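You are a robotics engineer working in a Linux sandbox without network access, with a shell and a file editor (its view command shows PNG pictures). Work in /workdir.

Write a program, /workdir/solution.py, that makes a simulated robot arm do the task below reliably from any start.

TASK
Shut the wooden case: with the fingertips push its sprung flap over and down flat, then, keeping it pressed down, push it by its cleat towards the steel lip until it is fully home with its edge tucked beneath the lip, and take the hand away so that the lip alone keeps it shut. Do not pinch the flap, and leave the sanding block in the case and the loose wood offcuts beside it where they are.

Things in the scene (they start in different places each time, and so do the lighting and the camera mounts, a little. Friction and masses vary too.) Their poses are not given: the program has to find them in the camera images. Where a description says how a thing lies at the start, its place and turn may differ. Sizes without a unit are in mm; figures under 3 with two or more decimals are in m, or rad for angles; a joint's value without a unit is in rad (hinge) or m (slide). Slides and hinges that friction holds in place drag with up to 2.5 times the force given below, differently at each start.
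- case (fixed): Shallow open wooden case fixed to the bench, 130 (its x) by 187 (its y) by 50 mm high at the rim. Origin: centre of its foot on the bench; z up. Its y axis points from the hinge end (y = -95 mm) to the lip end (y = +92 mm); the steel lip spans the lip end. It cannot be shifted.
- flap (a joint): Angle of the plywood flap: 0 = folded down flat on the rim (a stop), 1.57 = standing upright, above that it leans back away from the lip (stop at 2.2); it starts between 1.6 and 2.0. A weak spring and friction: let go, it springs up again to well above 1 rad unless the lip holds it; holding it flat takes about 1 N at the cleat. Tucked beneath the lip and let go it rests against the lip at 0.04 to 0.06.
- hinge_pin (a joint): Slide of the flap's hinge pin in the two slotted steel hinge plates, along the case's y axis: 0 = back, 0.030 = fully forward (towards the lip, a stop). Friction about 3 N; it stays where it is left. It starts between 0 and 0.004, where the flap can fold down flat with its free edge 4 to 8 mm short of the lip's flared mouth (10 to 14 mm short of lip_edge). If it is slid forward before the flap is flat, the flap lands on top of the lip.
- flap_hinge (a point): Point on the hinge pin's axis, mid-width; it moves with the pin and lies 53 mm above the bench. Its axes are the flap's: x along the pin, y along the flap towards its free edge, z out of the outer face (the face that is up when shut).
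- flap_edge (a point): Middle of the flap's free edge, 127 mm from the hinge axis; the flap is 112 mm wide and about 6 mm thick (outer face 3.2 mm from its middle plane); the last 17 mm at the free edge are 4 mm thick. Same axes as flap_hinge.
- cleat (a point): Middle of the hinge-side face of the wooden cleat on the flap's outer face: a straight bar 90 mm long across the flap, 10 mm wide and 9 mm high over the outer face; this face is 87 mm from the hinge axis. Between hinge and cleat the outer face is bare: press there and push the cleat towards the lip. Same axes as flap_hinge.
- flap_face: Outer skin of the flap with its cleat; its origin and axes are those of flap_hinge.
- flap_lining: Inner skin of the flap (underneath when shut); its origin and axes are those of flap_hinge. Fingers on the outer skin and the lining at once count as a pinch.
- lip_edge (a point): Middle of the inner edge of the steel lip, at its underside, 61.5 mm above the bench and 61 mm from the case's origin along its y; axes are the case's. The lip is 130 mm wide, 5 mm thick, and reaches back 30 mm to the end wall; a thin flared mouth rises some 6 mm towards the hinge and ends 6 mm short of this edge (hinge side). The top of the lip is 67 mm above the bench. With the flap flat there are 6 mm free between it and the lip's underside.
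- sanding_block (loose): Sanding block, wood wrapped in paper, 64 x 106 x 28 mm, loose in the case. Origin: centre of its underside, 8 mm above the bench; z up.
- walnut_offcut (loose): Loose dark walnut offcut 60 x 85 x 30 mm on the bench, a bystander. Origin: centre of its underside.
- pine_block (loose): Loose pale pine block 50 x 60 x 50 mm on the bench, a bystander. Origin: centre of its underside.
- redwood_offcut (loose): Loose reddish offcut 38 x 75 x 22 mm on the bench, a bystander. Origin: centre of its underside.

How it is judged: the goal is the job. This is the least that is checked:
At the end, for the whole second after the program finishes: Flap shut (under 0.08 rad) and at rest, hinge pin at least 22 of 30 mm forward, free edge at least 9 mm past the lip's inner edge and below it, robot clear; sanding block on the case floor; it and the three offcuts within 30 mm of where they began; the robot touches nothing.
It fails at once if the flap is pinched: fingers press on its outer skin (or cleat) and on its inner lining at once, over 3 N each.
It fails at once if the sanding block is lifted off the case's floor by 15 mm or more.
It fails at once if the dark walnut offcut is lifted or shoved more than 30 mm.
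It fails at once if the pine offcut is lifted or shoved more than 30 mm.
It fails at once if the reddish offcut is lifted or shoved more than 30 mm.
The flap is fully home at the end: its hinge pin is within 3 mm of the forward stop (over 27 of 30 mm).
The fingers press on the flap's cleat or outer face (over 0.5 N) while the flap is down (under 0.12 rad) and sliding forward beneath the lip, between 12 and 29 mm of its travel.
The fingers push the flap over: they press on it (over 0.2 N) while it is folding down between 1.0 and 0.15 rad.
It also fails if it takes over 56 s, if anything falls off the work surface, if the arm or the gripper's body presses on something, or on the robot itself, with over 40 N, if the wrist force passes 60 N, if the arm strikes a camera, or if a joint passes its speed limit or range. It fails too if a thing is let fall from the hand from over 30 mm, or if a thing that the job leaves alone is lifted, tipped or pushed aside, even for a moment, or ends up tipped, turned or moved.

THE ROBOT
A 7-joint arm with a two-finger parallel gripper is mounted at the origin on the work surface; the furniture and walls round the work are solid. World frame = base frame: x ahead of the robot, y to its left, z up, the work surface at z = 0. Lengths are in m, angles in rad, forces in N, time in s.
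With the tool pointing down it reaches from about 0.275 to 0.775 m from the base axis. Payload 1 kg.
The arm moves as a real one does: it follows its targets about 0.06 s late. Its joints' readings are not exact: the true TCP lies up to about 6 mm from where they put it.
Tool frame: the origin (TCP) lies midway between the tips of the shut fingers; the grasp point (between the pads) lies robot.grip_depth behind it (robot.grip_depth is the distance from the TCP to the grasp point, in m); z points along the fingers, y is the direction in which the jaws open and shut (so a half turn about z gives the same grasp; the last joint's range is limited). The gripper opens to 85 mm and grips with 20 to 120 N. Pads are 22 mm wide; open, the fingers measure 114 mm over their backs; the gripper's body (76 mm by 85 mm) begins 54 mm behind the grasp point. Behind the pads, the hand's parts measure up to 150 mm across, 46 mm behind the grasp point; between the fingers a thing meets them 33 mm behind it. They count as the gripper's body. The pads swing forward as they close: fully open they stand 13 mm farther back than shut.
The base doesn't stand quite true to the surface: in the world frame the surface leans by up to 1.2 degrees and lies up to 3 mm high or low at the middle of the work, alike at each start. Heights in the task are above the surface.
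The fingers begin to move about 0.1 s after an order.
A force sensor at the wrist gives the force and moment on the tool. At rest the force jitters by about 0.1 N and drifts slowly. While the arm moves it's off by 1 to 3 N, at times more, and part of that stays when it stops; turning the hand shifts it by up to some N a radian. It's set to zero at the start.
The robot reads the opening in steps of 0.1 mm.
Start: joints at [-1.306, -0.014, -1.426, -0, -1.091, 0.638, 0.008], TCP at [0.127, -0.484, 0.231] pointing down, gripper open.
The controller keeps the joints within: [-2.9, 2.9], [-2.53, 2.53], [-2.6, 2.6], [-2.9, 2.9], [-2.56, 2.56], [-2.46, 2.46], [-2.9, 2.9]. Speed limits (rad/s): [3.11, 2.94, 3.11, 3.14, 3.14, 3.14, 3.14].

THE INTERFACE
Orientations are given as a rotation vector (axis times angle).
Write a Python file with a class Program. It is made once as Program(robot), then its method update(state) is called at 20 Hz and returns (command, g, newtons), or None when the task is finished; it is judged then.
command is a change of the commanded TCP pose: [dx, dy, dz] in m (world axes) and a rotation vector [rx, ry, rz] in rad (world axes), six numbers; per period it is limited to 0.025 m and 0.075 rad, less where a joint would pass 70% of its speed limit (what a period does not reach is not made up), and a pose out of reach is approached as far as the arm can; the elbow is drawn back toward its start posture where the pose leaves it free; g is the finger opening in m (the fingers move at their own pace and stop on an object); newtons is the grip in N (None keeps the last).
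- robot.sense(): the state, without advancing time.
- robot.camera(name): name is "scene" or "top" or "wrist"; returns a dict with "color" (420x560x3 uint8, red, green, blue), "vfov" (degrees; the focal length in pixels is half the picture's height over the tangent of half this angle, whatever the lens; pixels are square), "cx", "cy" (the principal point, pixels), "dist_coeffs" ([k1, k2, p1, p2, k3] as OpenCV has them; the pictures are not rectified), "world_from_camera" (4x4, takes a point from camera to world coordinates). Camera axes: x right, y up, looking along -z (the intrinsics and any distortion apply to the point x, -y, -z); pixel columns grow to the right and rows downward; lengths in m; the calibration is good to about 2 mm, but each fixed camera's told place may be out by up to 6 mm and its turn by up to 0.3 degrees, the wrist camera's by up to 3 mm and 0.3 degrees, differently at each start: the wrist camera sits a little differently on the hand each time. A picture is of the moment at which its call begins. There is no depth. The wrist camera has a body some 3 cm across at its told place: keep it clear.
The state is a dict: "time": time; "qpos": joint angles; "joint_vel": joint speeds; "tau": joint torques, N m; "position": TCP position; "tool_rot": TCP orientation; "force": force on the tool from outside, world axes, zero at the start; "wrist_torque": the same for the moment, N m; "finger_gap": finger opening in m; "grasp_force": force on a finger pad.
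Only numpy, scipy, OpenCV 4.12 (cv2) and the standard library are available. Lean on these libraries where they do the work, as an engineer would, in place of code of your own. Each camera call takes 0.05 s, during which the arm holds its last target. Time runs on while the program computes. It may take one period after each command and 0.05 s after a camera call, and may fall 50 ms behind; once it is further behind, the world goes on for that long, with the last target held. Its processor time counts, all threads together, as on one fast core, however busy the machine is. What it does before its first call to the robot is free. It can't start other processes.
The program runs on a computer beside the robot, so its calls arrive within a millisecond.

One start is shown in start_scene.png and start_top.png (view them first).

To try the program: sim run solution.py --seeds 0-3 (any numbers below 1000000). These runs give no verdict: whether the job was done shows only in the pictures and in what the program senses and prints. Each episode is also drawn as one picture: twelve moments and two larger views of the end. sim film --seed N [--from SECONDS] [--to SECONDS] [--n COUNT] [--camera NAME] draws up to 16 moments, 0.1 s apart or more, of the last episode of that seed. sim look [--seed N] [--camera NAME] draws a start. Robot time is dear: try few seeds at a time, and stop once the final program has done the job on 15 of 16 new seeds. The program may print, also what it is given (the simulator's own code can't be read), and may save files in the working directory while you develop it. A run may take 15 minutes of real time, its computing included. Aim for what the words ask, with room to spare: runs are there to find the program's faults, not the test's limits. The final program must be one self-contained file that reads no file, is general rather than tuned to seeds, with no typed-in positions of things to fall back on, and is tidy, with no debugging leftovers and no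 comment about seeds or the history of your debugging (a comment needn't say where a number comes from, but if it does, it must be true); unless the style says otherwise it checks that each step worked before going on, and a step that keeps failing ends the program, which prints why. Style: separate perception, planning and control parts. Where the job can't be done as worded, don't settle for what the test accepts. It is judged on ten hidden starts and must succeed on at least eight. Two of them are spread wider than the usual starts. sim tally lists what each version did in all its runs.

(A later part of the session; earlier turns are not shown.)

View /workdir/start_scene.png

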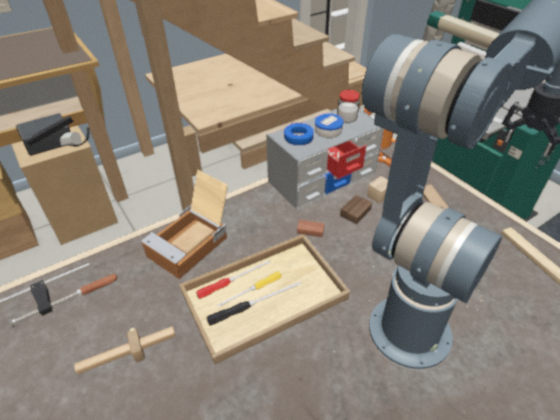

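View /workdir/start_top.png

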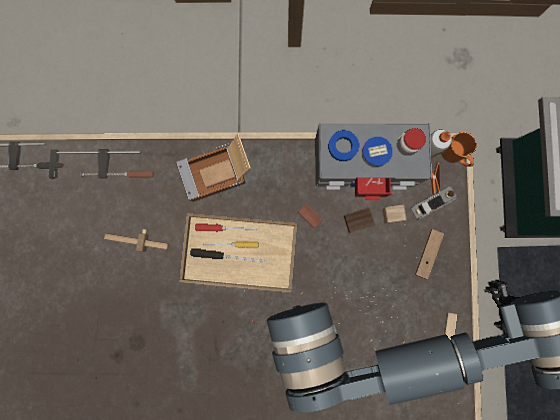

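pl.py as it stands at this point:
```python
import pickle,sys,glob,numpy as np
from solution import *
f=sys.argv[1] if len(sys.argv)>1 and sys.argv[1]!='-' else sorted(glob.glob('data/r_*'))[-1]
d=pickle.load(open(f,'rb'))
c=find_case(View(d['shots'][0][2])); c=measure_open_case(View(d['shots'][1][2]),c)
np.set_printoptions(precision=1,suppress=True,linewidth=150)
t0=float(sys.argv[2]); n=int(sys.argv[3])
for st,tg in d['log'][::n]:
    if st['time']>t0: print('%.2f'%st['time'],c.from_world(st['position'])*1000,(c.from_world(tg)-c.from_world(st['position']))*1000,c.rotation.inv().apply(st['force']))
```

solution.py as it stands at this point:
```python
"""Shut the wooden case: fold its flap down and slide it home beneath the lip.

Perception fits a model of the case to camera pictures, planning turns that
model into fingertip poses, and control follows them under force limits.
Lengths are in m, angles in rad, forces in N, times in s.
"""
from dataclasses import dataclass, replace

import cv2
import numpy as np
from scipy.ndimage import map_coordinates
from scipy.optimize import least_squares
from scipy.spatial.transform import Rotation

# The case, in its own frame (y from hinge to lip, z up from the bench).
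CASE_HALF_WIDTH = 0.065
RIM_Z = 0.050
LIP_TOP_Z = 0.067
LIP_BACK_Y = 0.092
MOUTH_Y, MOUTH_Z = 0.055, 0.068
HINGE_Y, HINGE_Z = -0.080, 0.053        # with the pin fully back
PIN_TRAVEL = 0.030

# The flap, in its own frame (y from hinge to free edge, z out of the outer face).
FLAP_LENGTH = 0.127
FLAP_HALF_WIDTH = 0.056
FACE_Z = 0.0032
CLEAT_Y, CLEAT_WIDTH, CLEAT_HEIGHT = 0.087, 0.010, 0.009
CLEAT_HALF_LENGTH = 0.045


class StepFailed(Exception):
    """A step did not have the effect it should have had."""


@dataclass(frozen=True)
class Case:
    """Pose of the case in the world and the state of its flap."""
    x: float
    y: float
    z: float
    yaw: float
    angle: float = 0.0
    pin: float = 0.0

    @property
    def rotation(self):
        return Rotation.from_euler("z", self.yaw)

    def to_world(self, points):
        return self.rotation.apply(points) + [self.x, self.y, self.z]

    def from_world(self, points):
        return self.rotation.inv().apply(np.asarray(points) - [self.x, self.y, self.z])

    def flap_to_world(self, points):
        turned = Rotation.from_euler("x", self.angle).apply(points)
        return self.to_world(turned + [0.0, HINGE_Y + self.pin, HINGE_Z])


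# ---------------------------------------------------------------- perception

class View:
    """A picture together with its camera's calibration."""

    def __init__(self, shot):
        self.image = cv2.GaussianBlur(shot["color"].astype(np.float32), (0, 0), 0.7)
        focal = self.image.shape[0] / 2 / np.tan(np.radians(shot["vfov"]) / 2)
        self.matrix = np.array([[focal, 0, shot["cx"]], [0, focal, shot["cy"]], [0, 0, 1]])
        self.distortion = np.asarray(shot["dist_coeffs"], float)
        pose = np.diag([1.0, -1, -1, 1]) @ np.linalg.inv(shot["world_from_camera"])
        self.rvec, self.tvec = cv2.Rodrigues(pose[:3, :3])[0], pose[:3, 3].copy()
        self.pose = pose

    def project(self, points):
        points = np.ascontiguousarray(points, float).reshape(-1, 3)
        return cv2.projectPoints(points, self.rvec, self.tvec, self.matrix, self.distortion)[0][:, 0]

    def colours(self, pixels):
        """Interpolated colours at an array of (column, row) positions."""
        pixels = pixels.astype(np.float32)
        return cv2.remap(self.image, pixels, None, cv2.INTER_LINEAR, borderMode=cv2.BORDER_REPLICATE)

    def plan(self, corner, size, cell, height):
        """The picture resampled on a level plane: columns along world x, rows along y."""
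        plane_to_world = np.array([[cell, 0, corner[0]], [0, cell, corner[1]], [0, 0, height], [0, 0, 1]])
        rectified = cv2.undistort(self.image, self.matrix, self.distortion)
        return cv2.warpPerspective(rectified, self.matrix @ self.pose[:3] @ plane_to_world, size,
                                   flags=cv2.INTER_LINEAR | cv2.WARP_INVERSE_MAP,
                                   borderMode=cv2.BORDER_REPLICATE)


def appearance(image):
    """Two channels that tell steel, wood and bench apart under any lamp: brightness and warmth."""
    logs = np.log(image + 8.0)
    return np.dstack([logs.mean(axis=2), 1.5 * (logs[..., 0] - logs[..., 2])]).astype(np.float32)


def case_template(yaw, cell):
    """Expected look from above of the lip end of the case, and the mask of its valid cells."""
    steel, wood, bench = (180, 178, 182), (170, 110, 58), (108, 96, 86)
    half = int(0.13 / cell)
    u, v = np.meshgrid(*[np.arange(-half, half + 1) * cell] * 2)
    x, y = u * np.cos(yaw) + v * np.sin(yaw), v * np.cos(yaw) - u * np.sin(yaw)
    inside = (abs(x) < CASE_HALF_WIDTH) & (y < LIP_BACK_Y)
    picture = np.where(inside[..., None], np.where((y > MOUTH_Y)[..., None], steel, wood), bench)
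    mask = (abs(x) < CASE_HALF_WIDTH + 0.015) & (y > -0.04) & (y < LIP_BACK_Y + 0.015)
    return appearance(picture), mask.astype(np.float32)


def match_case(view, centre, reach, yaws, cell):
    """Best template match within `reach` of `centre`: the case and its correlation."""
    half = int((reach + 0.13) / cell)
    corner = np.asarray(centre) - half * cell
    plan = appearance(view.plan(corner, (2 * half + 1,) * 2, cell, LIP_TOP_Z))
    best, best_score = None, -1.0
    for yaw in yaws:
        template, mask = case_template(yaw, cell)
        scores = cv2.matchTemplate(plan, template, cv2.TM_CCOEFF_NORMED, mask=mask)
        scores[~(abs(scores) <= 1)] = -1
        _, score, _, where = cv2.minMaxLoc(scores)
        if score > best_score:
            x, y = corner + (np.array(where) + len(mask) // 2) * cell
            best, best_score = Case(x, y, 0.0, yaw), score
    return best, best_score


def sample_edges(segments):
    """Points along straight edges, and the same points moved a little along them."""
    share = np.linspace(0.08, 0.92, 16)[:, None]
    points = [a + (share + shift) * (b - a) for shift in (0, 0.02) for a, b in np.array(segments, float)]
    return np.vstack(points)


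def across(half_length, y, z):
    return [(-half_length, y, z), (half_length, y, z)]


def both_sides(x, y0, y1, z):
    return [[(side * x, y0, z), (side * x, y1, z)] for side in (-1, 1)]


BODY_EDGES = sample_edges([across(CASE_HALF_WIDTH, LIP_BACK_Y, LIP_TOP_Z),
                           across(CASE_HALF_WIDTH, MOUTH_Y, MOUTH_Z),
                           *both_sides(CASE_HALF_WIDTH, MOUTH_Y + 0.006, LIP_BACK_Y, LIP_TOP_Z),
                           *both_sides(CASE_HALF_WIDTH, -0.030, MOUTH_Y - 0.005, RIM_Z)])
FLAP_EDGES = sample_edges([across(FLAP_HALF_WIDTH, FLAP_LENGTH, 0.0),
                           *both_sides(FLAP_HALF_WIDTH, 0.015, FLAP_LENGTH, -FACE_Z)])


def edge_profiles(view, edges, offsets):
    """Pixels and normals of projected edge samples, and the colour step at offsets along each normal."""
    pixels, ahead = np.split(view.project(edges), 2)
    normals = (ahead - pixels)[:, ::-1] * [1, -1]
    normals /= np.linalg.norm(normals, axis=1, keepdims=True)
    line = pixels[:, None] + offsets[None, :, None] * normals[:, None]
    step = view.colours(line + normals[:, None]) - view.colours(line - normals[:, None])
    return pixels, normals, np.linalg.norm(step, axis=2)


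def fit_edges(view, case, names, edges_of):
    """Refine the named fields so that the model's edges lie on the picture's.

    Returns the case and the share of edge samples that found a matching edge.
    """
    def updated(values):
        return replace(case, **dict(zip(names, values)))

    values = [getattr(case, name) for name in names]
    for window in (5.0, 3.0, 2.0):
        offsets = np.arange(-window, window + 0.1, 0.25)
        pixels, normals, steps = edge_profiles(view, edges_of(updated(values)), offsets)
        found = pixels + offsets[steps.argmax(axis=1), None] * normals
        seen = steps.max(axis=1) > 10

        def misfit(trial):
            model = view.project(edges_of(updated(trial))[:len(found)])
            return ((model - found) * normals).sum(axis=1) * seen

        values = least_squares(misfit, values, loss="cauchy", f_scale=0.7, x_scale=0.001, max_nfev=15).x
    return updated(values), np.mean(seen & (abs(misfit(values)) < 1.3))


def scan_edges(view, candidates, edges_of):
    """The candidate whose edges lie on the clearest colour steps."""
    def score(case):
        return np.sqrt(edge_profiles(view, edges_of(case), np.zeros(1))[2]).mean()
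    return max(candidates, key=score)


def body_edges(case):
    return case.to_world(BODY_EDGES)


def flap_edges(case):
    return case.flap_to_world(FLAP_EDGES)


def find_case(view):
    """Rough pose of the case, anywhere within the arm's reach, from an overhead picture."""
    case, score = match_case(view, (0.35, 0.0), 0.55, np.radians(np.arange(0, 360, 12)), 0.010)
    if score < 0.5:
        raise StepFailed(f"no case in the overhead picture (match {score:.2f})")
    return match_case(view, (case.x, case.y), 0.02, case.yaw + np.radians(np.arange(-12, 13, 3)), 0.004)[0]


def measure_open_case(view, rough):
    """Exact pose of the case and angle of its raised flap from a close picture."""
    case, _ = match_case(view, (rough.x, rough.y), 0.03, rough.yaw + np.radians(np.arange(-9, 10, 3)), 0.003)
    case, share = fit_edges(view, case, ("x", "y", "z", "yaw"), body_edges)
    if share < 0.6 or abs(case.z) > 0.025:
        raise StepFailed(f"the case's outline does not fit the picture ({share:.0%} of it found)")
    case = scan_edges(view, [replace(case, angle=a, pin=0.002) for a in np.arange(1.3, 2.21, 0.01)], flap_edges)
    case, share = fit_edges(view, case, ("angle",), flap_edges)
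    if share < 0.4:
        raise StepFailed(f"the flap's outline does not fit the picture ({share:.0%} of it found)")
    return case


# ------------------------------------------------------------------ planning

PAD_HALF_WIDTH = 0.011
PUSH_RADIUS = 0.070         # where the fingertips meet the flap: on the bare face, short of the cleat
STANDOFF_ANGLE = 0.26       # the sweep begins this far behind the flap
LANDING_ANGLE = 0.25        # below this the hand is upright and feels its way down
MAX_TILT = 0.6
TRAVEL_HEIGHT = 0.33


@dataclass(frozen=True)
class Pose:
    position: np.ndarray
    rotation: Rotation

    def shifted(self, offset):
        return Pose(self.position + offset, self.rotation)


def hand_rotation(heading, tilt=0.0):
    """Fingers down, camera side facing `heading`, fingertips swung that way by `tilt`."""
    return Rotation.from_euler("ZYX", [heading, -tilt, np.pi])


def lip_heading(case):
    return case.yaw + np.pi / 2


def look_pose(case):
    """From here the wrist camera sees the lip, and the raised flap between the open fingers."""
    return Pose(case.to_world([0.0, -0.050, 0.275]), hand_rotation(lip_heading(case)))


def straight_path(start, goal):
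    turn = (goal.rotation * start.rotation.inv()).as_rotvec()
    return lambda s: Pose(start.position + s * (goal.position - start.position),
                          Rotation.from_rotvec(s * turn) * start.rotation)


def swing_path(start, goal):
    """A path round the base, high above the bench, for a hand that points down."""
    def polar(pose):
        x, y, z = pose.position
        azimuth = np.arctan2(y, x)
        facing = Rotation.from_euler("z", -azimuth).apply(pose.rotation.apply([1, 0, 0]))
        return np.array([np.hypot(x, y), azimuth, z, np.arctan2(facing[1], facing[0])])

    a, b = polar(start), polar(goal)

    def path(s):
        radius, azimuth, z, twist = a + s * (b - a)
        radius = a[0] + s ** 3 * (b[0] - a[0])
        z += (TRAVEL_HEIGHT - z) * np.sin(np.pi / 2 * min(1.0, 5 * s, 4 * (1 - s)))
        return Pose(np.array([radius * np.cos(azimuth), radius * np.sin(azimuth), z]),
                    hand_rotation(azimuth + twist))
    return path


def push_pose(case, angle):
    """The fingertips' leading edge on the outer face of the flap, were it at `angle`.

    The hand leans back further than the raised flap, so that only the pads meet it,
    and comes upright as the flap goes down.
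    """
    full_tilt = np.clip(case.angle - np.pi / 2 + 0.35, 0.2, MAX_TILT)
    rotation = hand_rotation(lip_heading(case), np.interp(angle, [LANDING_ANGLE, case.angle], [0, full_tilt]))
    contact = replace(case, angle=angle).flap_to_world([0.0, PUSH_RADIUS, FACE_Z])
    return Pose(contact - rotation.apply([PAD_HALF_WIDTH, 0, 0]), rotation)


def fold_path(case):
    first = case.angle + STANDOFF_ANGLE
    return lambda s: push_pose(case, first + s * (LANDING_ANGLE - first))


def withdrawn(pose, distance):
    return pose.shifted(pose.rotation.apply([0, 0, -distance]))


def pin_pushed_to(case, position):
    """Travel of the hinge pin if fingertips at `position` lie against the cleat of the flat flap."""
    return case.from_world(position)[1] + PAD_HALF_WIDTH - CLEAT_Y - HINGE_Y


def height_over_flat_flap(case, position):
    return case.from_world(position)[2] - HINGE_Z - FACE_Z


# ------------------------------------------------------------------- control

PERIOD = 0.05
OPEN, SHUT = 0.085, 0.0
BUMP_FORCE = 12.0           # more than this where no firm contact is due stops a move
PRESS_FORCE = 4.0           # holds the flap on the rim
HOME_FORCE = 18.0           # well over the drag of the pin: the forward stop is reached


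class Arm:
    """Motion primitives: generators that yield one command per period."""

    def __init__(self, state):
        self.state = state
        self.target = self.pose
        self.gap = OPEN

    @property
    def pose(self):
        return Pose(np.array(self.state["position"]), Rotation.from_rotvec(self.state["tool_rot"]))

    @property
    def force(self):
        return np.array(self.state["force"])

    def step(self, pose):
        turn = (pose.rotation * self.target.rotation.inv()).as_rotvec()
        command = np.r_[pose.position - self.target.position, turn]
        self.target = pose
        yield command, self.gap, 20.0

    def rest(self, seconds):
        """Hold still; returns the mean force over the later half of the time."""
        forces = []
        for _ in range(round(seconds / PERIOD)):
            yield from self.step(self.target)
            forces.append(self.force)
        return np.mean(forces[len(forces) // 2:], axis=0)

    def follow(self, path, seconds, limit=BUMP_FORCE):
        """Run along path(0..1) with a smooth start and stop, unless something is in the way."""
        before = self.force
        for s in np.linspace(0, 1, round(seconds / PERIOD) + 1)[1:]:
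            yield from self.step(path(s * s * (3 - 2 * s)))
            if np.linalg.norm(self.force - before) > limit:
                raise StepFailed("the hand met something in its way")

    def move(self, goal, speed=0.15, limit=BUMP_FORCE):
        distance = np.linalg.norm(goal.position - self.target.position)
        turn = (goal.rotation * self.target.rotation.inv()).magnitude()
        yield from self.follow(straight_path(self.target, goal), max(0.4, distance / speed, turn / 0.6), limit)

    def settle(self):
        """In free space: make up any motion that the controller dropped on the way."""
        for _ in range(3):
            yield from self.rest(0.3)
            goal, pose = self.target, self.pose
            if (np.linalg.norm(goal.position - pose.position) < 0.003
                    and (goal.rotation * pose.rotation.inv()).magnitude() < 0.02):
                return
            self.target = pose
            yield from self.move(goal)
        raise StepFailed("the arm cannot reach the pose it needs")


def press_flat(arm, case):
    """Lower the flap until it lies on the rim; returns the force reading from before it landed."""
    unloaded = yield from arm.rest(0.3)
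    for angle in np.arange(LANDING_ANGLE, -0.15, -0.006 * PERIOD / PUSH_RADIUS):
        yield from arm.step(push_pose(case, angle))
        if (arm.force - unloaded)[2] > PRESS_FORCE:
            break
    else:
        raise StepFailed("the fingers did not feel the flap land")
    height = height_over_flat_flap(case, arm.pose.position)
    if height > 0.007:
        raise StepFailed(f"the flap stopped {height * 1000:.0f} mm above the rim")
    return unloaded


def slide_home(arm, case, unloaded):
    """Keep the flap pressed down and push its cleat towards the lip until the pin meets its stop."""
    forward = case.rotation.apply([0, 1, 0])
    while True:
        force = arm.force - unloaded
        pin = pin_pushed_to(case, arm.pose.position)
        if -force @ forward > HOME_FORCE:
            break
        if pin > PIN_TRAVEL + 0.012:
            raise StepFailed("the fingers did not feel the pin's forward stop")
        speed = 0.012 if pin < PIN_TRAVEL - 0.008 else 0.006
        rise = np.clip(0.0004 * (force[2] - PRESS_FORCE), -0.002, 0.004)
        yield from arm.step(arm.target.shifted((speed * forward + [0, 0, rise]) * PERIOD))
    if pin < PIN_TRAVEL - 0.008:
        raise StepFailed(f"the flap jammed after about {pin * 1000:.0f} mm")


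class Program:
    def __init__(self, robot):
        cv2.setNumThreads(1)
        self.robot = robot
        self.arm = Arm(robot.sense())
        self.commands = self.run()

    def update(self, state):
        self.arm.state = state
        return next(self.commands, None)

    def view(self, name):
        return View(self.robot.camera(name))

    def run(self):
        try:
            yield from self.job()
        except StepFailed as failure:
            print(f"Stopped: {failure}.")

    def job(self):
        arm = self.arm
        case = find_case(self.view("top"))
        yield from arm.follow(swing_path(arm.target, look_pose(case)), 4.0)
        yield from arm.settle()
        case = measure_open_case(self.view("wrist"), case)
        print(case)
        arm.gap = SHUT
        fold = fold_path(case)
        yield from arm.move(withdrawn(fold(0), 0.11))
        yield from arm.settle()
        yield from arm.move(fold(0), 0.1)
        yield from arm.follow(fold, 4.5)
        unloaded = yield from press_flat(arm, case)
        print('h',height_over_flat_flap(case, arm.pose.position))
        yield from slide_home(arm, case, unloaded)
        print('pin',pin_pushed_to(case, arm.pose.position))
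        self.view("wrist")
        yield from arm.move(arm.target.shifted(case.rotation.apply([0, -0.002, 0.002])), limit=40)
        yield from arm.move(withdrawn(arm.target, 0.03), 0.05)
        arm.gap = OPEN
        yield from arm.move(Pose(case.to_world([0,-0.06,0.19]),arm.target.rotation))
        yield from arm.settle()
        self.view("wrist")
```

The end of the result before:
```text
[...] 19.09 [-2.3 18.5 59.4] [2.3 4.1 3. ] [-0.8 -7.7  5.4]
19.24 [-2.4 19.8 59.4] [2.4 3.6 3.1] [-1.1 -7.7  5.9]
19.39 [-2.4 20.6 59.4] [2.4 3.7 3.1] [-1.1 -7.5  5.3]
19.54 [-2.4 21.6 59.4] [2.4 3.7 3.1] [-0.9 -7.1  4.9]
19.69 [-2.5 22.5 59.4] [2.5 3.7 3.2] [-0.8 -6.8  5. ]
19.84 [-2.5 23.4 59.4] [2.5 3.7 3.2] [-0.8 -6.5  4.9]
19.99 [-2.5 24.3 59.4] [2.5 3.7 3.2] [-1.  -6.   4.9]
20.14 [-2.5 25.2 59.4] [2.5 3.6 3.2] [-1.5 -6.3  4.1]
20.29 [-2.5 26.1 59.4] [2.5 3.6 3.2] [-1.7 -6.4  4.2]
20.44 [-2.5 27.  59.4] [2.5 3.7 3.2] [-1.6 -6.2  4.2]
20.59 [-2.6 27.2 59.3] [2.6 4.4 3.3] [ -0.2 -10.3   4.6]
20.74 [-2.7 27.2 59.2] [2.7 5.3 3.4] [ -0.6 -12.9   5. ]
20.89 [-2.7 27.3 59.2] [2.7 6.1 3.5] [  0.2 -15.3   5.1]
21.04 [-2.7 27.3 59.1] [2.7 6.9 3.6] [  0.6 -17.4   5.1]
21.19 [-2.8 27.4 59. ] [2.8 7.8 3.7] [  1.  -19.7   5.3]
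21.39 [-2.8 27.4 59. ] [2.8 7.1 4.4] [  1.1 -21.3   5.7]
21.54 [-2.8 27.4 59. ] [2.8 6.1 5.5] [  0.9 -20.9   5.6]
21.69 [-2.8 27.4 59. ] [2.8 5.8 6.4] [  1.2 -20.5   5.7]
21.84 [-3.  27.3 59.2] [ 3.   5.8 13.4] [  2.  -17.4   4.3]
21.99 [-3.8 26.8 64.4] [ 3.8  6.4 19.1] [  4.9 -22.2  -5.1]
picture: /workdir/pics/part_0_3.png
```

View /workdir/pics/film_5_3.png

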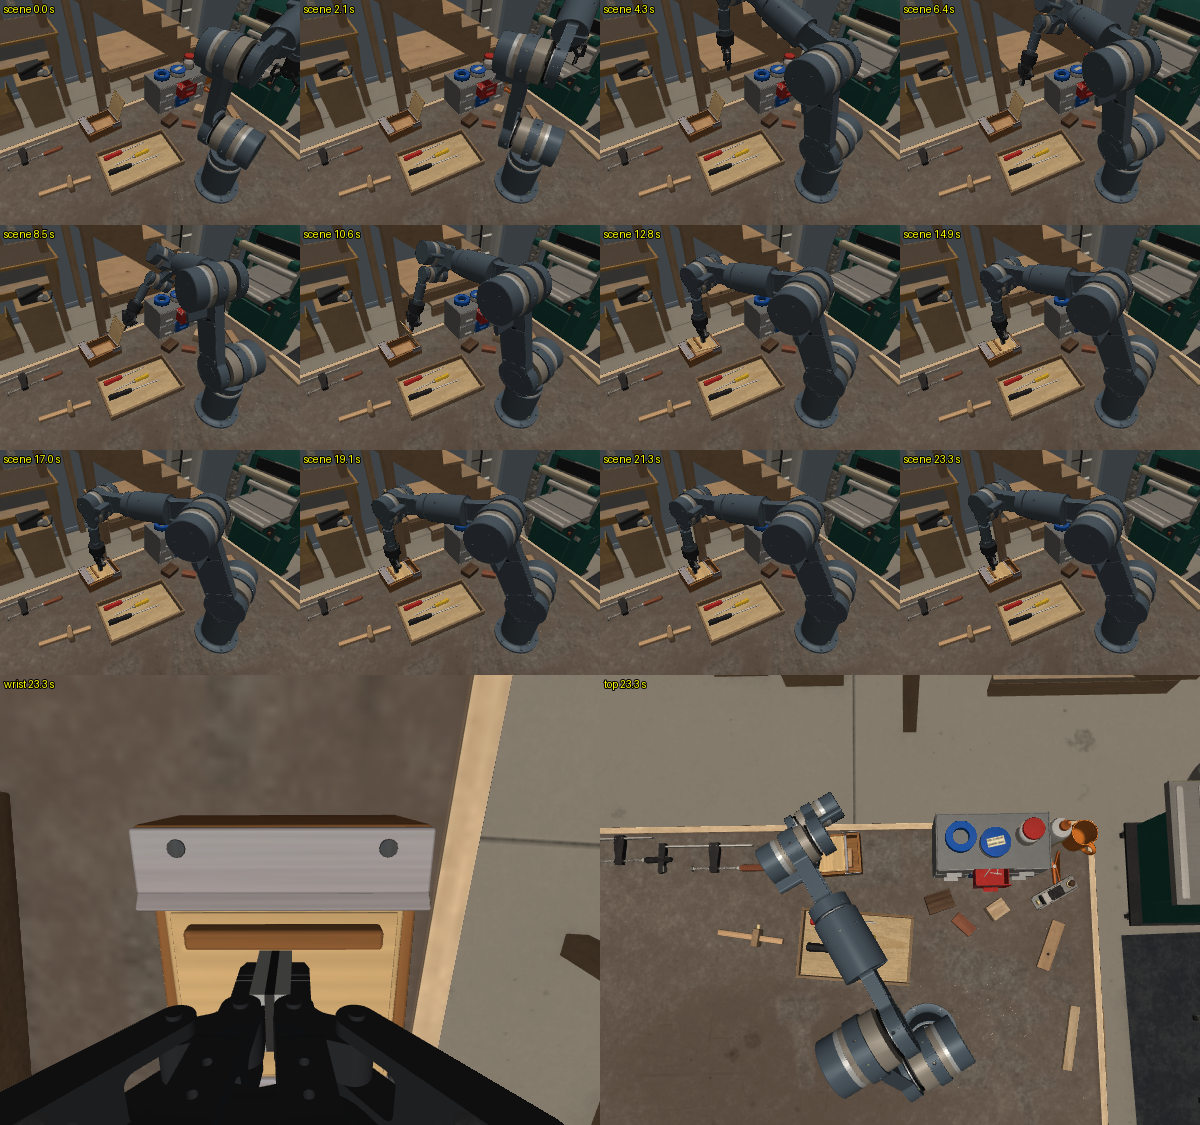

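```bash
cd /workdir; python3 - <<'E'
s=open('part_perc.py').read()+open('part_rest.py').read()
s=s.replace("from scipy.ndimage import map_coordinates\n","")
s=s.replace('''0.015, FLAP_LENGTH, -FACE_Z)])
''','''0.015, FLAP_LENGTH, -FACE_Z)])
CLEAT_EDGES = sample_edges([across(CLEAT_HALF_LENGTH, CLEAT_Y, FACE_Z + CLEAT_HEIGHT),
                            across(CLEAT_HALF_LENGTH, CLEAT_Y + CLEAT_WIDTH, FACE_Z + CLEAT_HEIGHT),
                            *both_sides(CLEAT_HALF_LENGTH, CLEAT_Y, CLEAT_Y + CLEAT_WIDTH, FACE_Z + CLEAT_HEIGHT)])
''')
s=s.replace('''CLEAT_HALF_LENGTH = 0.045
''','''CLEAT_HALF_LENGTH = 0.045
TUCKED_ANGLE = 0.05                     # resting against the underside of the lip
''')
a=s.index('def measure_open_case'); b=s.index('# ------------------------------------------------------------------ planning')
s=s[:a]+'''def measure_body(view, rough):
    """Exact pose of the case from a close picture."""
    case, _ = match_case(view, (rough.x, rough.y), 0.03, rough.yaw + np.radians(np.arange(-9, 10, 3)), 0.003)
    case, share = fit_edges(view, case, ("x", "y", "z", "yaw"), body_edges)
    if share < 0.6 or abs(case.z) > 0.025:
        raise StepFailed(f"the case's outline does not fit the picture ({share:.0%} of it found)")
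    return case


def measure_flap(view, case):
    """State of the flap: tucked beneath the lip with its cleat in sight, or else raised."""
    slid = [replace(case, angle=TUCKED_ANGLE, pin=p) for p in np.arange(0.008, PIN_TRAVEL + 0.003, 0.0005)]
    tucked, tucked_share = fit_edges(view, scan_edges(view, slid, cleat_edges), ("pin",), cleat_edges)
    turned = [replace(case, angle=a, pin=0.002) for a in np.arange(1.4, 2.21, 0.01)]
    raised, raised_share = fit_edges(view, scan_edges(view, turned, flap_edges), ("angle",), flap_edges)
    print('shares',tucked_share,raised_share,tucked.pin,raised.angle)#DBG
    if tucked_share > max(0.7, raised_share):
        return tucked
    if raised_share > 0.45:
        return raised
    raise StepFailed("the flap's outline does not fit the picture")


'''+s[b:]
s=s.replace('''def find_case(''','''def cleat_edges(case):
    return case.flap_to_world(CLEAT_EDGES)


def find_case(''')
s=s.replace("PUSH_RADIUS = 0.070","PUSH_RADIUS = 0.072")
s=s.replace('''PRESS_FORCE = 4.0           # holds the flap on the rim
''','''LANDING_FORCE = 4.0         # well over the spring's push: the flap lies on the rim
PRESS_FORCE = 2.5           # keeps it there while it slides
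''')
s=s.replace('''the forward stop is reached
''','''the forward stop is reached
HOME_PIN = 0.028            # least travel of the pin, as seen, that counts as home
LAST_START = 32.0           # an attempt begun later than this would overrun the time allowed
''')
a=s.index('def press_flat')
s=s[:a]+'''def fold_flap(arm, case):
    """Come down behind the raised flap and sweep it over, round its hinge, until it is nearly flat."""
    path = fold_path(case)
    yield from arm.move(withdrawn(path(0), 0.11))
    yield from arm.settle()
    yield from arm.move(path(0), speed=0.1)
    yield from arm.follow(path, 4.5)


def press_flat(arm, case, unloaded):
    """Feel the way down until the flap lies on the rim."""
    for angle in np.arange(LANDING_ANGLE, -0.15, -0.007 * PERIOD / PUSH_RADIUS):
        yield from arm.step(push_pose(case, angle))
        if (arm.force - unloaded)[2] > LANDING_FORCE:
            break
    else:
        raise StepFailed("the fingers did not feel the flap land")
    height = height_over_flat_flap(case, arm.pose.position)
    print('h',height)#DBG
    if height > 0.008:
        raise StepFailed(f"the flap stopped {height * 1000:.0f} mm above the rim")


def reach_cleat(arm, case):
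    """Hold the flap down against its spring alone, so that the pads slip, and move up to the cleat."""
    forward = case.rotation.apply([0, 1, 0])
    level = arm.pose.position[2] + 0.0007
    yield from arm.step(Pose(np.r_[arm.target.position[:2], level], arm.target.rotation))
    start = arm.state["time"]
    while pin_pushed_to(case, arm.pose.position) < case.pin + 0.002:
        waited = arm.state["time"] - start
        if waited > 4.0:
            raise StepFailed("the fingers could not get to the cleat")
        speed = 0.012 if waited > 0.4 else 0.0
        rise = 3.0 * (level - arm.pose.position[2])
        yield from arm.step(arm.target.shifted((speed * forward + [0, 0, rise]) * PERIOD))
        if np.linalg.norm(arm.target.position - arm.pose.position) > 0.006:
            break


def slide_home(arm, case, unloaded):
    """Keep the flap pressed down and push its cleat towards the lip until the pin meets its stop."""
    forward = case.rotation.apply([0, 1, 0])
    ceiling = arm.pose.position[2] + 0.001
    while True:
        force = arm.force - unloaded
        pin = pin_pushed_to(case, arm.pose.position)
        if -force @ forward > HOME_FORCE:
            break
        if pin_pushed_to(case, arm.target.position) > PIN_TRAVEL + 0.020:
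            raise StepFailed("the fingers did not feel the pin's forward stop")
        speed = 0.012 if pin < PIN_TRAVEL - 0.005 else 0.008
        rise = min(np.clip(0.0006 * (force[2] - PRESS_FORCE), -0.002, 0.004),
                   3.0 * (ceiling - arm.pose.position[2]))
        yield from arm.step(arm.target.shifted((speed * forward + [0, 0, rise]) * PERIOD))
    print('pin',pin)#DBG
    if pin < PIN_TRAVEL - 0.008:
        raise StepFailed(f"the flap jammed after about {pin * 1000:.0f} mm")


def let_go(arm, case, unloaded):
    """Take the load off the cleat and the face, so as not to drag the flap, then lift the hand."""
    forward = case.rotation.apply([0, 1, 0])
    for _ in range(40):
        force = arm.force - unloaded
        back = np.clip(0.002 * (-force @ forward - 1.0), 0.0, 0.015)
        up = np.clip(0.002 * (force[2] - 0.5), 0.0, 0.006)
        if -force @ forward < 3.0 and force[2] < 2.0:
            break
        yield from arm.step(arm.target.shifted(([0, 0, up] - back * forward) * PERIOD))
    yield from arm.move(arm.target.shifted([0, 0, 0.02] - 0.004 * forward), speed=0.025)


def shut_flap(arm, case):
    """One attempt at the job, from the look pose and back to it."""
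    arm.gap = SHUT
    unloaded = arm.force
    try:
        if case.angle > LANDING_ANGLE:
            yield from fold_flap(arm, case)
        else:
            yield from arm.move(push_pose(case, LANDING_ANGLE), speed=0.12)
        unloaded = yield from arm.rest(0.3)
        yield from press_flat(arm, case, unloaded)
        yield from reach_cleat(arm, case)
        yield from slide_home(arm, case, unloaded)
    except StepFailed as failure:
        print(f"Attempt given up: {failure}.")
    yield from let_go(arm, case, unloaded)
    goal = look_pose(case)
    rise = goal.position[2] - 0.04 - arm.target.position[2]
    yield from arm.move(withdrawn(arm.target, max(rise, 0.0)))
    arm.gap = OPEN
    yield from arm.move(goal, speed=0.1)


class Program:
    def __init__(self, robot):
        cv2.setNumThreads(1)
        self.robot = robot
        self.arm = Arm(robot.sense())
        self.commands = self.run()

    def update(self, state):
        self.arm.state = state
        return next(self.commands, None)

    def run(self):
        try:
            case = yield from self.look("top", find_case)
            yield from self.arm.follow(swing_path(self.arm.target, look_pose(case)), 4.0)
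            case = yield from self.inspect(case)
            while not (case.angle < LANDING_ANGLE and case.pin > HOME_PIN):
                if self.arm.state["time"] > LAST_START:
                    raise StepFailed(f"the flap is at {case.angle:.2f} rad, not home, and time is too short to try again")
                yield from shut_flap(self.arm, case)
                case = yield from self.inspect(case)
            print(f"Shut: the flap stays beneath the lip, its pin {case.pin * 1000:.1f} mm forward.")
        except StepFailed as failure:
            print(f"Stopped: {failure}.")

    def inspect(self, rough):
        """Measure the case and its flap with the wrist camera."""
        yield from self.arm.settle()
        return (yield from self.look("wrist", lambda view: measure_flap(view, measure_body(view, rough))))

    def look(self, camera, measure, tries=3):
        """Take pictures until one can be measured."""
        for left in reversed(range(tries)):
            try:
                return measure(View(self.robot.camera(camera)))
            except StepFailed:
                if not left:
                    raise
            yield from self.arm.rest(0.2)
'''
open('solution.py','w').write(s)
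E
rm part_*.py t1.py t2.py; sed -i 's/c=measure_open_case/c=measure_body/' pl.py
cat solution.py devtail.py > dev.py; sim run dev.py --seeds 4-5; python3 pl.py - 12.5 3
```

```text
seed 4: ran (25.25 s, 1.05 s of it while the program computed)
  peaks (forces smoothed over 0.04 s; joint_speed as a share of its limit): {'wrist_N': 22.61, 'joint_speed': 0.39}
  printed:
    shares 0.171875 0.9791666666666666 0.02031791908779322 1.9054259076674098
    h 0.004362039275806142
    pin 0.031808130078769765
    shares 1.0 0.16666666666666666 0.03058939562551649 1.4562332617833598
    Shut: the flap stays beneath the lip, its pin 30.6 mm forward.
    data/r_1799220023510017367.pkl
seed 5: ran (24.37 s, 1.02 s of it while the program computed)
  peaks (forces smoothed over 0.04 s; joint_speed as a share of its limit): {'wrist_N': 21.51, 'joint_speed': 0.33}
  printed:
    shares 0.125 0.8125 0.02024917501876089 1.6829864555439975
    h 0.003435722462408504
    pin 0.029843229567650335
    shares 1.0 0.14583333333333334 0.03015252649407758 1.4582298726842777
    Shut: the flap stays beneath the lip, its pin 30.2 mm forward.
    data/r_1799220022476392228.pkl
seed 4 drawn, picture: /workdir/pics/film_7_4.png
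seed 5 drawn, picture: /workdir/pics/film_7_5.png
2 run
12.61 [  0.1 -20.3  74.5] [-0.1  0.4 -0.9] [3.3 1.7 0.9]
12.76 [  0.1 -20.4  74.3] [-0.1  0.7 -1.7] [3.4 2.7 1.4]
12.91 [  0.  -20.1  73.1] [-0.   0.8 -1.6] [3.8 3.  1.5]
13.06 [ -0.1 -19.9  71.9] [ 0.1  0.8 -1.4] [3.6 2.5 1.4]
13.21 [ -0.  -19.6  70.9] [ 0.   0.7 -1.4] [3.8 2.7 1.6]
13.36 [  0.  -19.3  69.9] [-0.   0.7 -1.4] [3.4 1.7 1.4]
13.51 [  0.1 -19.   68.9] [-0.1  0.6 -1.5] [3.2 1.2 1.1]
13.66 [  0.2 -18.5  68.1] [-0.2  0.3 -1.6] [2.6 1.5 1.6]
13.81 [  0.3 -18.1  67.2] [-0.3  0.1 -1.8] [2.8 1.3 1. ]
13.96 [  0.5 -17.7  66.4] [-0.5 -0.1 -2. ] [2.4 1.6 1.2]
14.11 [  0.6 -17.3  65.5] [-0.6 -0.3 -2.2] [2.6 1.7 1.2]
14.26 [  0.8 -17.   64.7] [-0.8 -0.5 -2.4] [2.3 1.8 1.2]
14.41 [  0.9 -16.7  63.9] [-0.9 -0.7 -2.6] [2.6 1.7 1.4]
14.56 [  0.9 -16.6  62.3] [-0.9 -0.7 -2.1] [3.1 3.  1.9]
14.71 [  0.8 -16.6  61. ] [-0.8 -0.6 -1.9] [3.2 4.2 2. ]
14.86 [  0.8 -16.5  60.5] [-0.8 -0.6  0.9] [3.2 3.5 6.9]
15.01 [  0.8 -16.5  60.5] [-0.8 -0.6  1.2] [3.3 3.4 6.9]
15.16 [  0.8 -16.5  60.5] [-0.8 -0.6  1.6] [3.4 3.3 6.6]
15.31 [  0.8 -16.5  60.5] [-0.8  0.6  1.9] [3.7 3.4 6.6]
15.46 [  0.5 -16.5  60.5] [-0.5  2.3  2.3] [5.5 0.7 7.2]
15.61 [  0.4 -16.3  60.5] [-0.4  4.   2.6] [ 6.4 -2.7  6.8]
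15.76 [  0.2 -15.2  60.6] [-0.2  4.6  2.9] [ 5.6 -1.7  5.7]
15.91 [ -0.2 -13.8  60.6] [0.2 5.  3.1] [ 4.5 -1.9  4.8]
16.06 [  0.  -10.7  61.5] [-0.   3.8  2.3] [2.6 1.5 0.6]
16.21 [ 0.5 -7.6 63.1] [-0.5  2.4  0.1] [2.  1.8 0.4]
16.36 [ 0.8 -5.6 63.1] [-0.8  2.3 -0.8] [2.7 1.  1. ]
16.51 [ 0.5 -3.5 62.4] [-0.5  1.9 -0.7] [3.1 1.7 1.2]
16.66 [ 0.3 -1.5 62. ] [-0.3  1.8 -0.7] [ 3.6 -0.5  0.9]
16.81 [ 0.  -0.9 61.3] [-0.   2.9 -0.1] [ 4.7 -2.9  1.1]
16.96 [ 0.1  0.9 61.3] [-0.1  3.  -0.2] [ 4.3 -3.   1.4]
17.11 [ 0.1  2.7 61.2] [-0.1  2.9 -0.3] [ 4.2 -2.9  1.4]
17.26 [ 0.1  4.6 61.1] [-0.1  2.9 -0.3] [ 4.7 -3.   1.8]
17.41 [ 0.1  6.4 61. ] [-0.1  2.8 -0.4] [ 4.6 -2.9  2.3]
17.56 [ 0.2  8.2 61. ] [-0.2  2.8 -0.5] [ 4.3 -2.2  2.8]
17.71 [ 0.2 10.1 61. ] [-0.2  2.8 -0.5] [ 4.4 -2.4  2.7]
17.86 [ 0.2 11.9 61. ] [-0.2  2.7 -0.5] [ 4.1 -2.8  3.3]
18.01 [ 0.2 13.7 61. ] [-0.2  2.7 -0.6] [ 4.6 -2.9  3. ]
18.16 [ 0.2 15.5 61. ] [-0.2  2.7 -0.6] [ 4.5 -2.6  3.1]
18.31 [ 0.2 17.3 61. ] [-0.2  2.7 -0.6] [ 4.5 -3.1  2.8]
18.46 [ 0.2 19.2 61. ] [-0.2  2.7 -0.6] [ 4.  -2.9  3.7]
18.61 [ 0.2 21.  61. ] [-0.2  2.7 -0.6] [ 4.2 -3.1  3.4]
18.76 [ 0.3 22.7 61. ] [-0.3  2.2 -0.6] [ 3.9 -2.6  3.9]
18.91 [ 0.3 23.8 61. ] [-0.3  2.2 -0.6] [ 4.3 -3.   3.9]
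19.06 [ 0.3 25.  61. ] [-0.3  2.2 -0.6] [ 4.4 -2.7  3.4]
19.21 [ 0.3 26.2 61. ] [-0.3  2.2 -0.7] [ 4.1 -2.8  3.5]
19.36 [ 0.3 27.4 61. ] [-0.3  2.2 -0.7] [ 4.1 -2.7  3.7]
19.51 [ 0.  27.6 60.8] [-0.   3.3 -0.4] [ 5.9 -6.9  4.8]
19.66 [-0.2 27.6 60.7] [ 0.2  4.4 -0.1] [ 6.8 -9.8  5.1]
19.81 [-0.4 27.7 60.6] [0.4 5.5 0.2] [  7.8 -13.    5.4]
19.96 [-0.7 27.8 60.4] [0.7 6.7 0.5] [  8.8 -16.1   5.9]
20.11 [-0.8 27.8 60.4] [0.8 4.4 1.4] [  9.5 -18.    5.3]
20.26 [-0.8 27.8 60.4] [0.8 2.2 2.3] [ 10.  -14.9   5.8]
20.41 [-0.9 27.7 61. ] [0.9 0.  2.2] [ 10.1 -10.1   2. ]
20.56 [-0.9 27.5 61.4] [ 0.9 -2.   1.8] [ 9.6 -5.6  0.4]
20.71 [-0.5 27.4 61.8] [ 0.5 -2.7  1.4] [ 6.8 -1.4  0.4]
20.86 [-0.6 27.4 62.2] [ 0.6 -3.1  2.9] [ 6.9 -0.8  0.2]
21.01 [-1.  26.7 65. ] [ 1.  -3.3  4.6] [ 2.6  3.1 -0.2]
21.16 [-0.2 25.  71.3] [ 0.2 -2.7  3.8] [2.9 2.5 0.4]
21.31 [ 0.3 22.9 77.5] [-0.3 -1.6  2.6] [3.2 3.  0.2]
21.46 [ 0.  21.  81.6] [-0.  -0.3  1.4] [3.1 3.  0.1]
21.61 [-0.2 20.1 83.3] [0.2 0.6 4.2] [2.7 2.8 0.2]
21.76 [-2.1 17.3 88.1] [ 2.1  3.3 18.9] [ 2.4  2.  -1.3]
21.91 [ -1.   19.  113.9] [ 1.   1.7 22.8] [ 2.7  2.2 -0.3]
22.06 [  0.2  20.7 149. ] [-0.2 -0.  21.5] [2.6 3.6 0.3]
22.21 [  0.3  20.9 183.6] [-0.3 -0.3 18.6] [ 3.9  3.5 -1.4]
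22.36 [  0.5  21.2 214.3] [-0.5 -0.6 11.5] [ 3.9  3.  -0.3]
22.51 [  0.7  21.5 234.1] [-0.7 -0.8  0.9] [3.2 3.  0.4]
22.66 [  0.6  20.8 238.3] [-0.6 -6.6  0.4] [ 2.9  3.2 -0.2]
22.81 [ -0.3   9.9 242.2] [  0.3 -11.6   5.4] [2.  2.8 0.4]
22.96 [ -0.3  -8.6 252.1] [  0.3 -12.6   6.7] [ 3.7  3.  -0.1]
23.11 [ -0.1 -28.4 264.3] [  0.1 -10.5   4.5] [ 2.5  2.4 -0.2]
23.26 [  0.2 -44.3 273.7] [-0.2 -4.9  0.8] [2.9 2.5 0.7]
23.41 [  0.3 -50.9 277.2] [-0.3  0.9 -2.2] [3.1 2.2 0.2]
23.56 [  0.3 -50.9 277.1] [-0.3  0.9 -2.1] [ 3.1  3.  -0.2]
```

View /workdir/pics/film_7_4.png

```bash
cd /workdir; sim film --seed 4 --from 7.5 --to 20 --n 16 --camera wrist;  python3 pl.py data/r_1799220022476392228.pkl 12.5 3 | head -60
```

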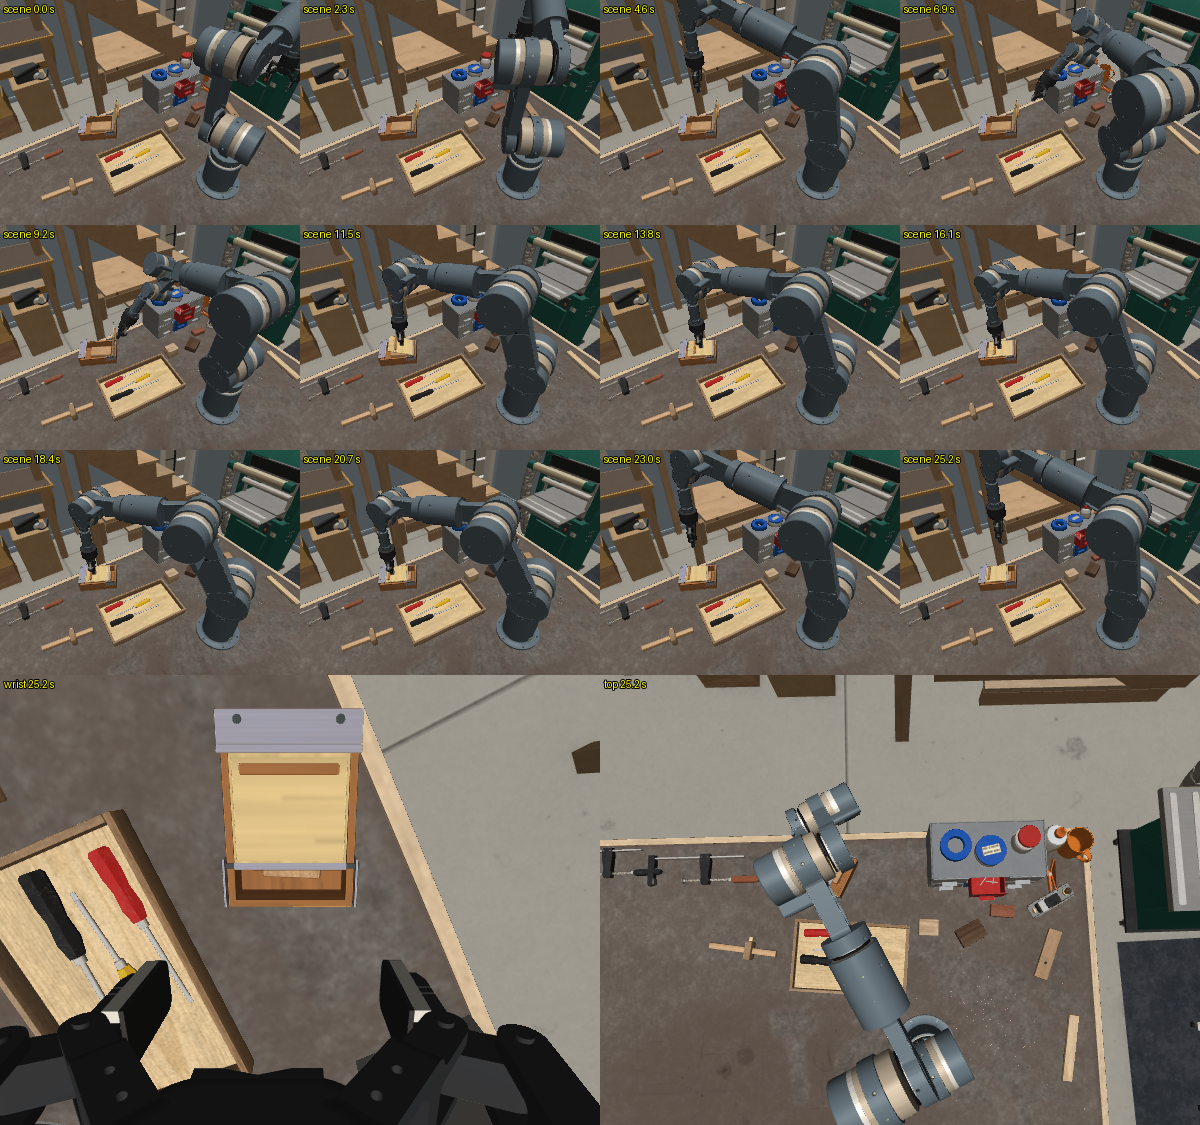

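```text
picture: /workdir/pics/part_1_4.png
12.53 [  0.1 -20.4  74.4] [-0.1  0.7 -1.5] [ 2.3 -4.3  1.2]
12.68 [  0.  -20.2  73.6] [-0.   0.7 -1.7] [ 2.5 -4.4  1.1]
12.83 [ -0.2 -19.9  72.6] [ 0.2  0.7 -1.7] [ 2.5 -3.5  1.6]
12.98 [ -0.1 -19.6  71.6] [ 0.1  0.7 -1.8] [ 1.8 -4.4  1.2]
13.13 [  0.2 -19.2  70.8] [-0.2  0.5 -2. ] [ 0.6 -4.7  0.6]
13.28 [  0.5 -18.6  70. ] [-0.5  0.1 -2.2] [ 0.6 -4.6  0.8]
13.43 [  0.9 -18.   69.3] [-0.9 -0.2 -2.5] [ 0.2 -4.5  1.1]
13.58 [  1.1 -17.7  68.3] [-1.1 -0.4 -2.6] [ 0.1 -3.6  1.2]
13.73 [  1.  -17.5  66.7] [-1.  -0.4 -2. ] [ 0.9 -2.6  1.5]
13.88 [  0.9 -17.4  65.5] [-0.9 -0.3 -1.8] [ 1.6 -1.7  1.8]
14.03 [  0.7 -17.6  64.2] [-0.7  0.  -1.6] [ 2.  -2.1  1.9]
14.18 [  0.5 -17.7  63. ] [-0.5  0.2 -1.4] [ 2.  -1.8  1.7]
14.33 [  0.3 -17.6  61.9] [-0.3  0.3 -1.4] [ 2.6 -2.2  1.6]
14.48 [  0.3 -17.6  60.8] [-0.3  0.4 -1.3] [ 2.7 -2.6  1.5]
14.63 [  0.2 -17.5  59.8] [-0.2  0.4 -1.4] [ 2.7 -2.9  3.8]
14.78 [  0.2 -17.5  59.6] [-0.2  0.4  1. ] [ 2.2 -4.   6.5]
14.93 [  0.2 -17.5  59.6] [-0.2  0.4  1.3] [ 1.9 -4.   6.4]
15.08 [  0.2 -17.5  59.6] [-0.2  0.4  1.7] [ 2.  -3.8  6.4]
15.23 [  0.1 -17.5  59.6] [-0.1  2.1  2. ] [ 2.7 -7.2  6.6]
15.38 [ -0.1 -17.3  59.4] [0.1 3.8 2.6] [ 5.4 -9.8  7.6]
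15.53 [ -0.5 -16.1  59.6] [0.5 4.4 2.8] [ 3.5 -8.1  5.5]
15.68 [ -1.1 -14.6  59.6] [1.1 4.6 3.1] [ 3.2 -8.3  5. ]
15.83 [ -1.5 -12.8  59.9] [1.5 4.7 3. ] [ 1.7 -5.4  2.2]
15.98 [-0.6 -9.5 61.5] [0.6 3.1 1.1] [ 0.8 -4.1  0.8]
16.13 [ 0.2 -6.9 62.4] [-0.2  2.3 -0.5] [ 1.3 -4.1  0.6]
16.28 [ 0.2 -4.8 61.8] [-0.2  2.1 -0.8] [ 1.4 -4.3  1.2]
16.43 [ 0.1 -2.7 61.2] [-0.1  1.8 -0.7] [ 1.9 -4.5  0.8]
16.58 [ 0.1 -0.8 61. ] [-0.1  1.7 -0.7] [ 2.  -5.7  0.7]
16.73 [-0.2 -0.  60.4] [ 0.2  2.7 -0.2] [ 3.2 -9.7  0.9]
16.88 [-0.2  1.7 60.3] [ 0.2  2.8 -0.4] [ 2.9 -9.9  1.1]
17.03 [-0.2  3.5 60.1] [ 0.2  2.8 -0.4] [ 2.9 -9.9  1.4]
17.18 [-0.2  5.3 60.1] [ 0.2  2.8 -0.4] [ 3.1 -9.4  2.1]
17.33 [-0.1  7.1 60. ] [ 0.1  2.7 -0.5] [ 2.8 -9.4  2.7]
17.48 [-0.1  9.  60. ] [ 0.1  2.7 -0.6] [  2.6 -10.1   2.3]
17.63 [-0.1 10.8 60. ] [ 0.1  2.7 -0.6] [ 2.4 -9.9  2.9]
17.78 [-0.1 12.6 59.9] [ 0.1  2.7 -0.6] [ 2.6 -9.6  2.8]
17.93 [-0.1 14.4 59.9] [ 0.1  2.7 -0.7] [  2.8 -10.1   3.3]
18.08 [-0.1 16.2 59.9] [ 0.1  2.7 -0.7] [  2.9 -10.    3.6]
18.23 [-0.1 18.  59.9] [ 0.1  2.7 -0.7] [  2.  -10.2   3.8]
18.38 [-0.1 19.8 59.9] [ 0.1  2.7 -0.7] [ 2.4 -9.7  3.8]
18.53 [-0.1 21.6 60. ] [ 0.1  2.5 -0.7] [  2.9 -10.    3.4]
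18.68 [-0.1 23.1 60. ] [ 0.1  2.2 -0.7] [ 2.1 -9.9  3.7]
18.83 [-0.1 24.2 60. ] [ 0.1  2.2 -0.7] [ 2.3 -9.9  3.7]
18.98 [-0.1 25.4 60. ] [ 0.1  2.2 -0.7] [ 2.6 -9.7  3.9]
19.13 [-0.4 25.7 59.8] [ 0.4  3.2 -0.4] [  4.6 -16.    4.5]
19.28 [-0.6 25.8 59.7] [ 0.6  4.3 -0.2] [  6.  -20.4   4.9]
19.43 [-0.7 25.8 59.6] [0.7 4.3 0.3] [  6.4 -23.4   5.2]
19.58 [-0.7 25.8 59.6] [0.7 2.  1.2] [  6.5 -23.4   4.9]
19.73 [-0.7 25.8 59.7] [ 0.7 -0.2  2. ] [  6.1 -22.6   4.7]
19.88 [-0.3 25.6 60.5] [ 0.3 -2.   1.3] [  3.6 -10.9  -0.4]
20.03 [ 0.  25.4 60.8] [-0.  -2.4  1.9] [ 2.5 -7.   0.2]
20.18 [-0.1 25.  63. ] [ 0.1 -2.7  3.4] [ 1.6 -3.1  0.3]
20.33 [ 0.6 23.7 68.3] [-0.6 -2.5  3.5] [ 1.4 -3.3 -0.3]
20.48 [-0.2 21.1 73.4] [ 0.2 -1.   3.8] [ 1.5 -2.3  0.2]
20.63 [-1.3 18.9 77.4] [1.3 0.5 3.6] [ 1.1 -3.2 -0.2]
20.78 [-1.1 18.4 80.7] [1.1 0.8 2.2] [ 1.1 -3.3 -0.4]
20.93 [-1.2 18.2 84.7] [ 1.2  1.  13.1] [ 1.7 -3.1 -0.7]
21.08 [ -1.2  18.2 103.9] [ 1.2  1.  21. ] [ 1.6 -3.4  0. ]
21.23 [  0.   19.3 136.5] [-0.  -0.  21.9] [ 2.4 -2.6  0.4]
21.38 [  0.4  19.6 171.8] [-0.4 -0.4 20.1] [ 2.7 -2.3  1.2]
```

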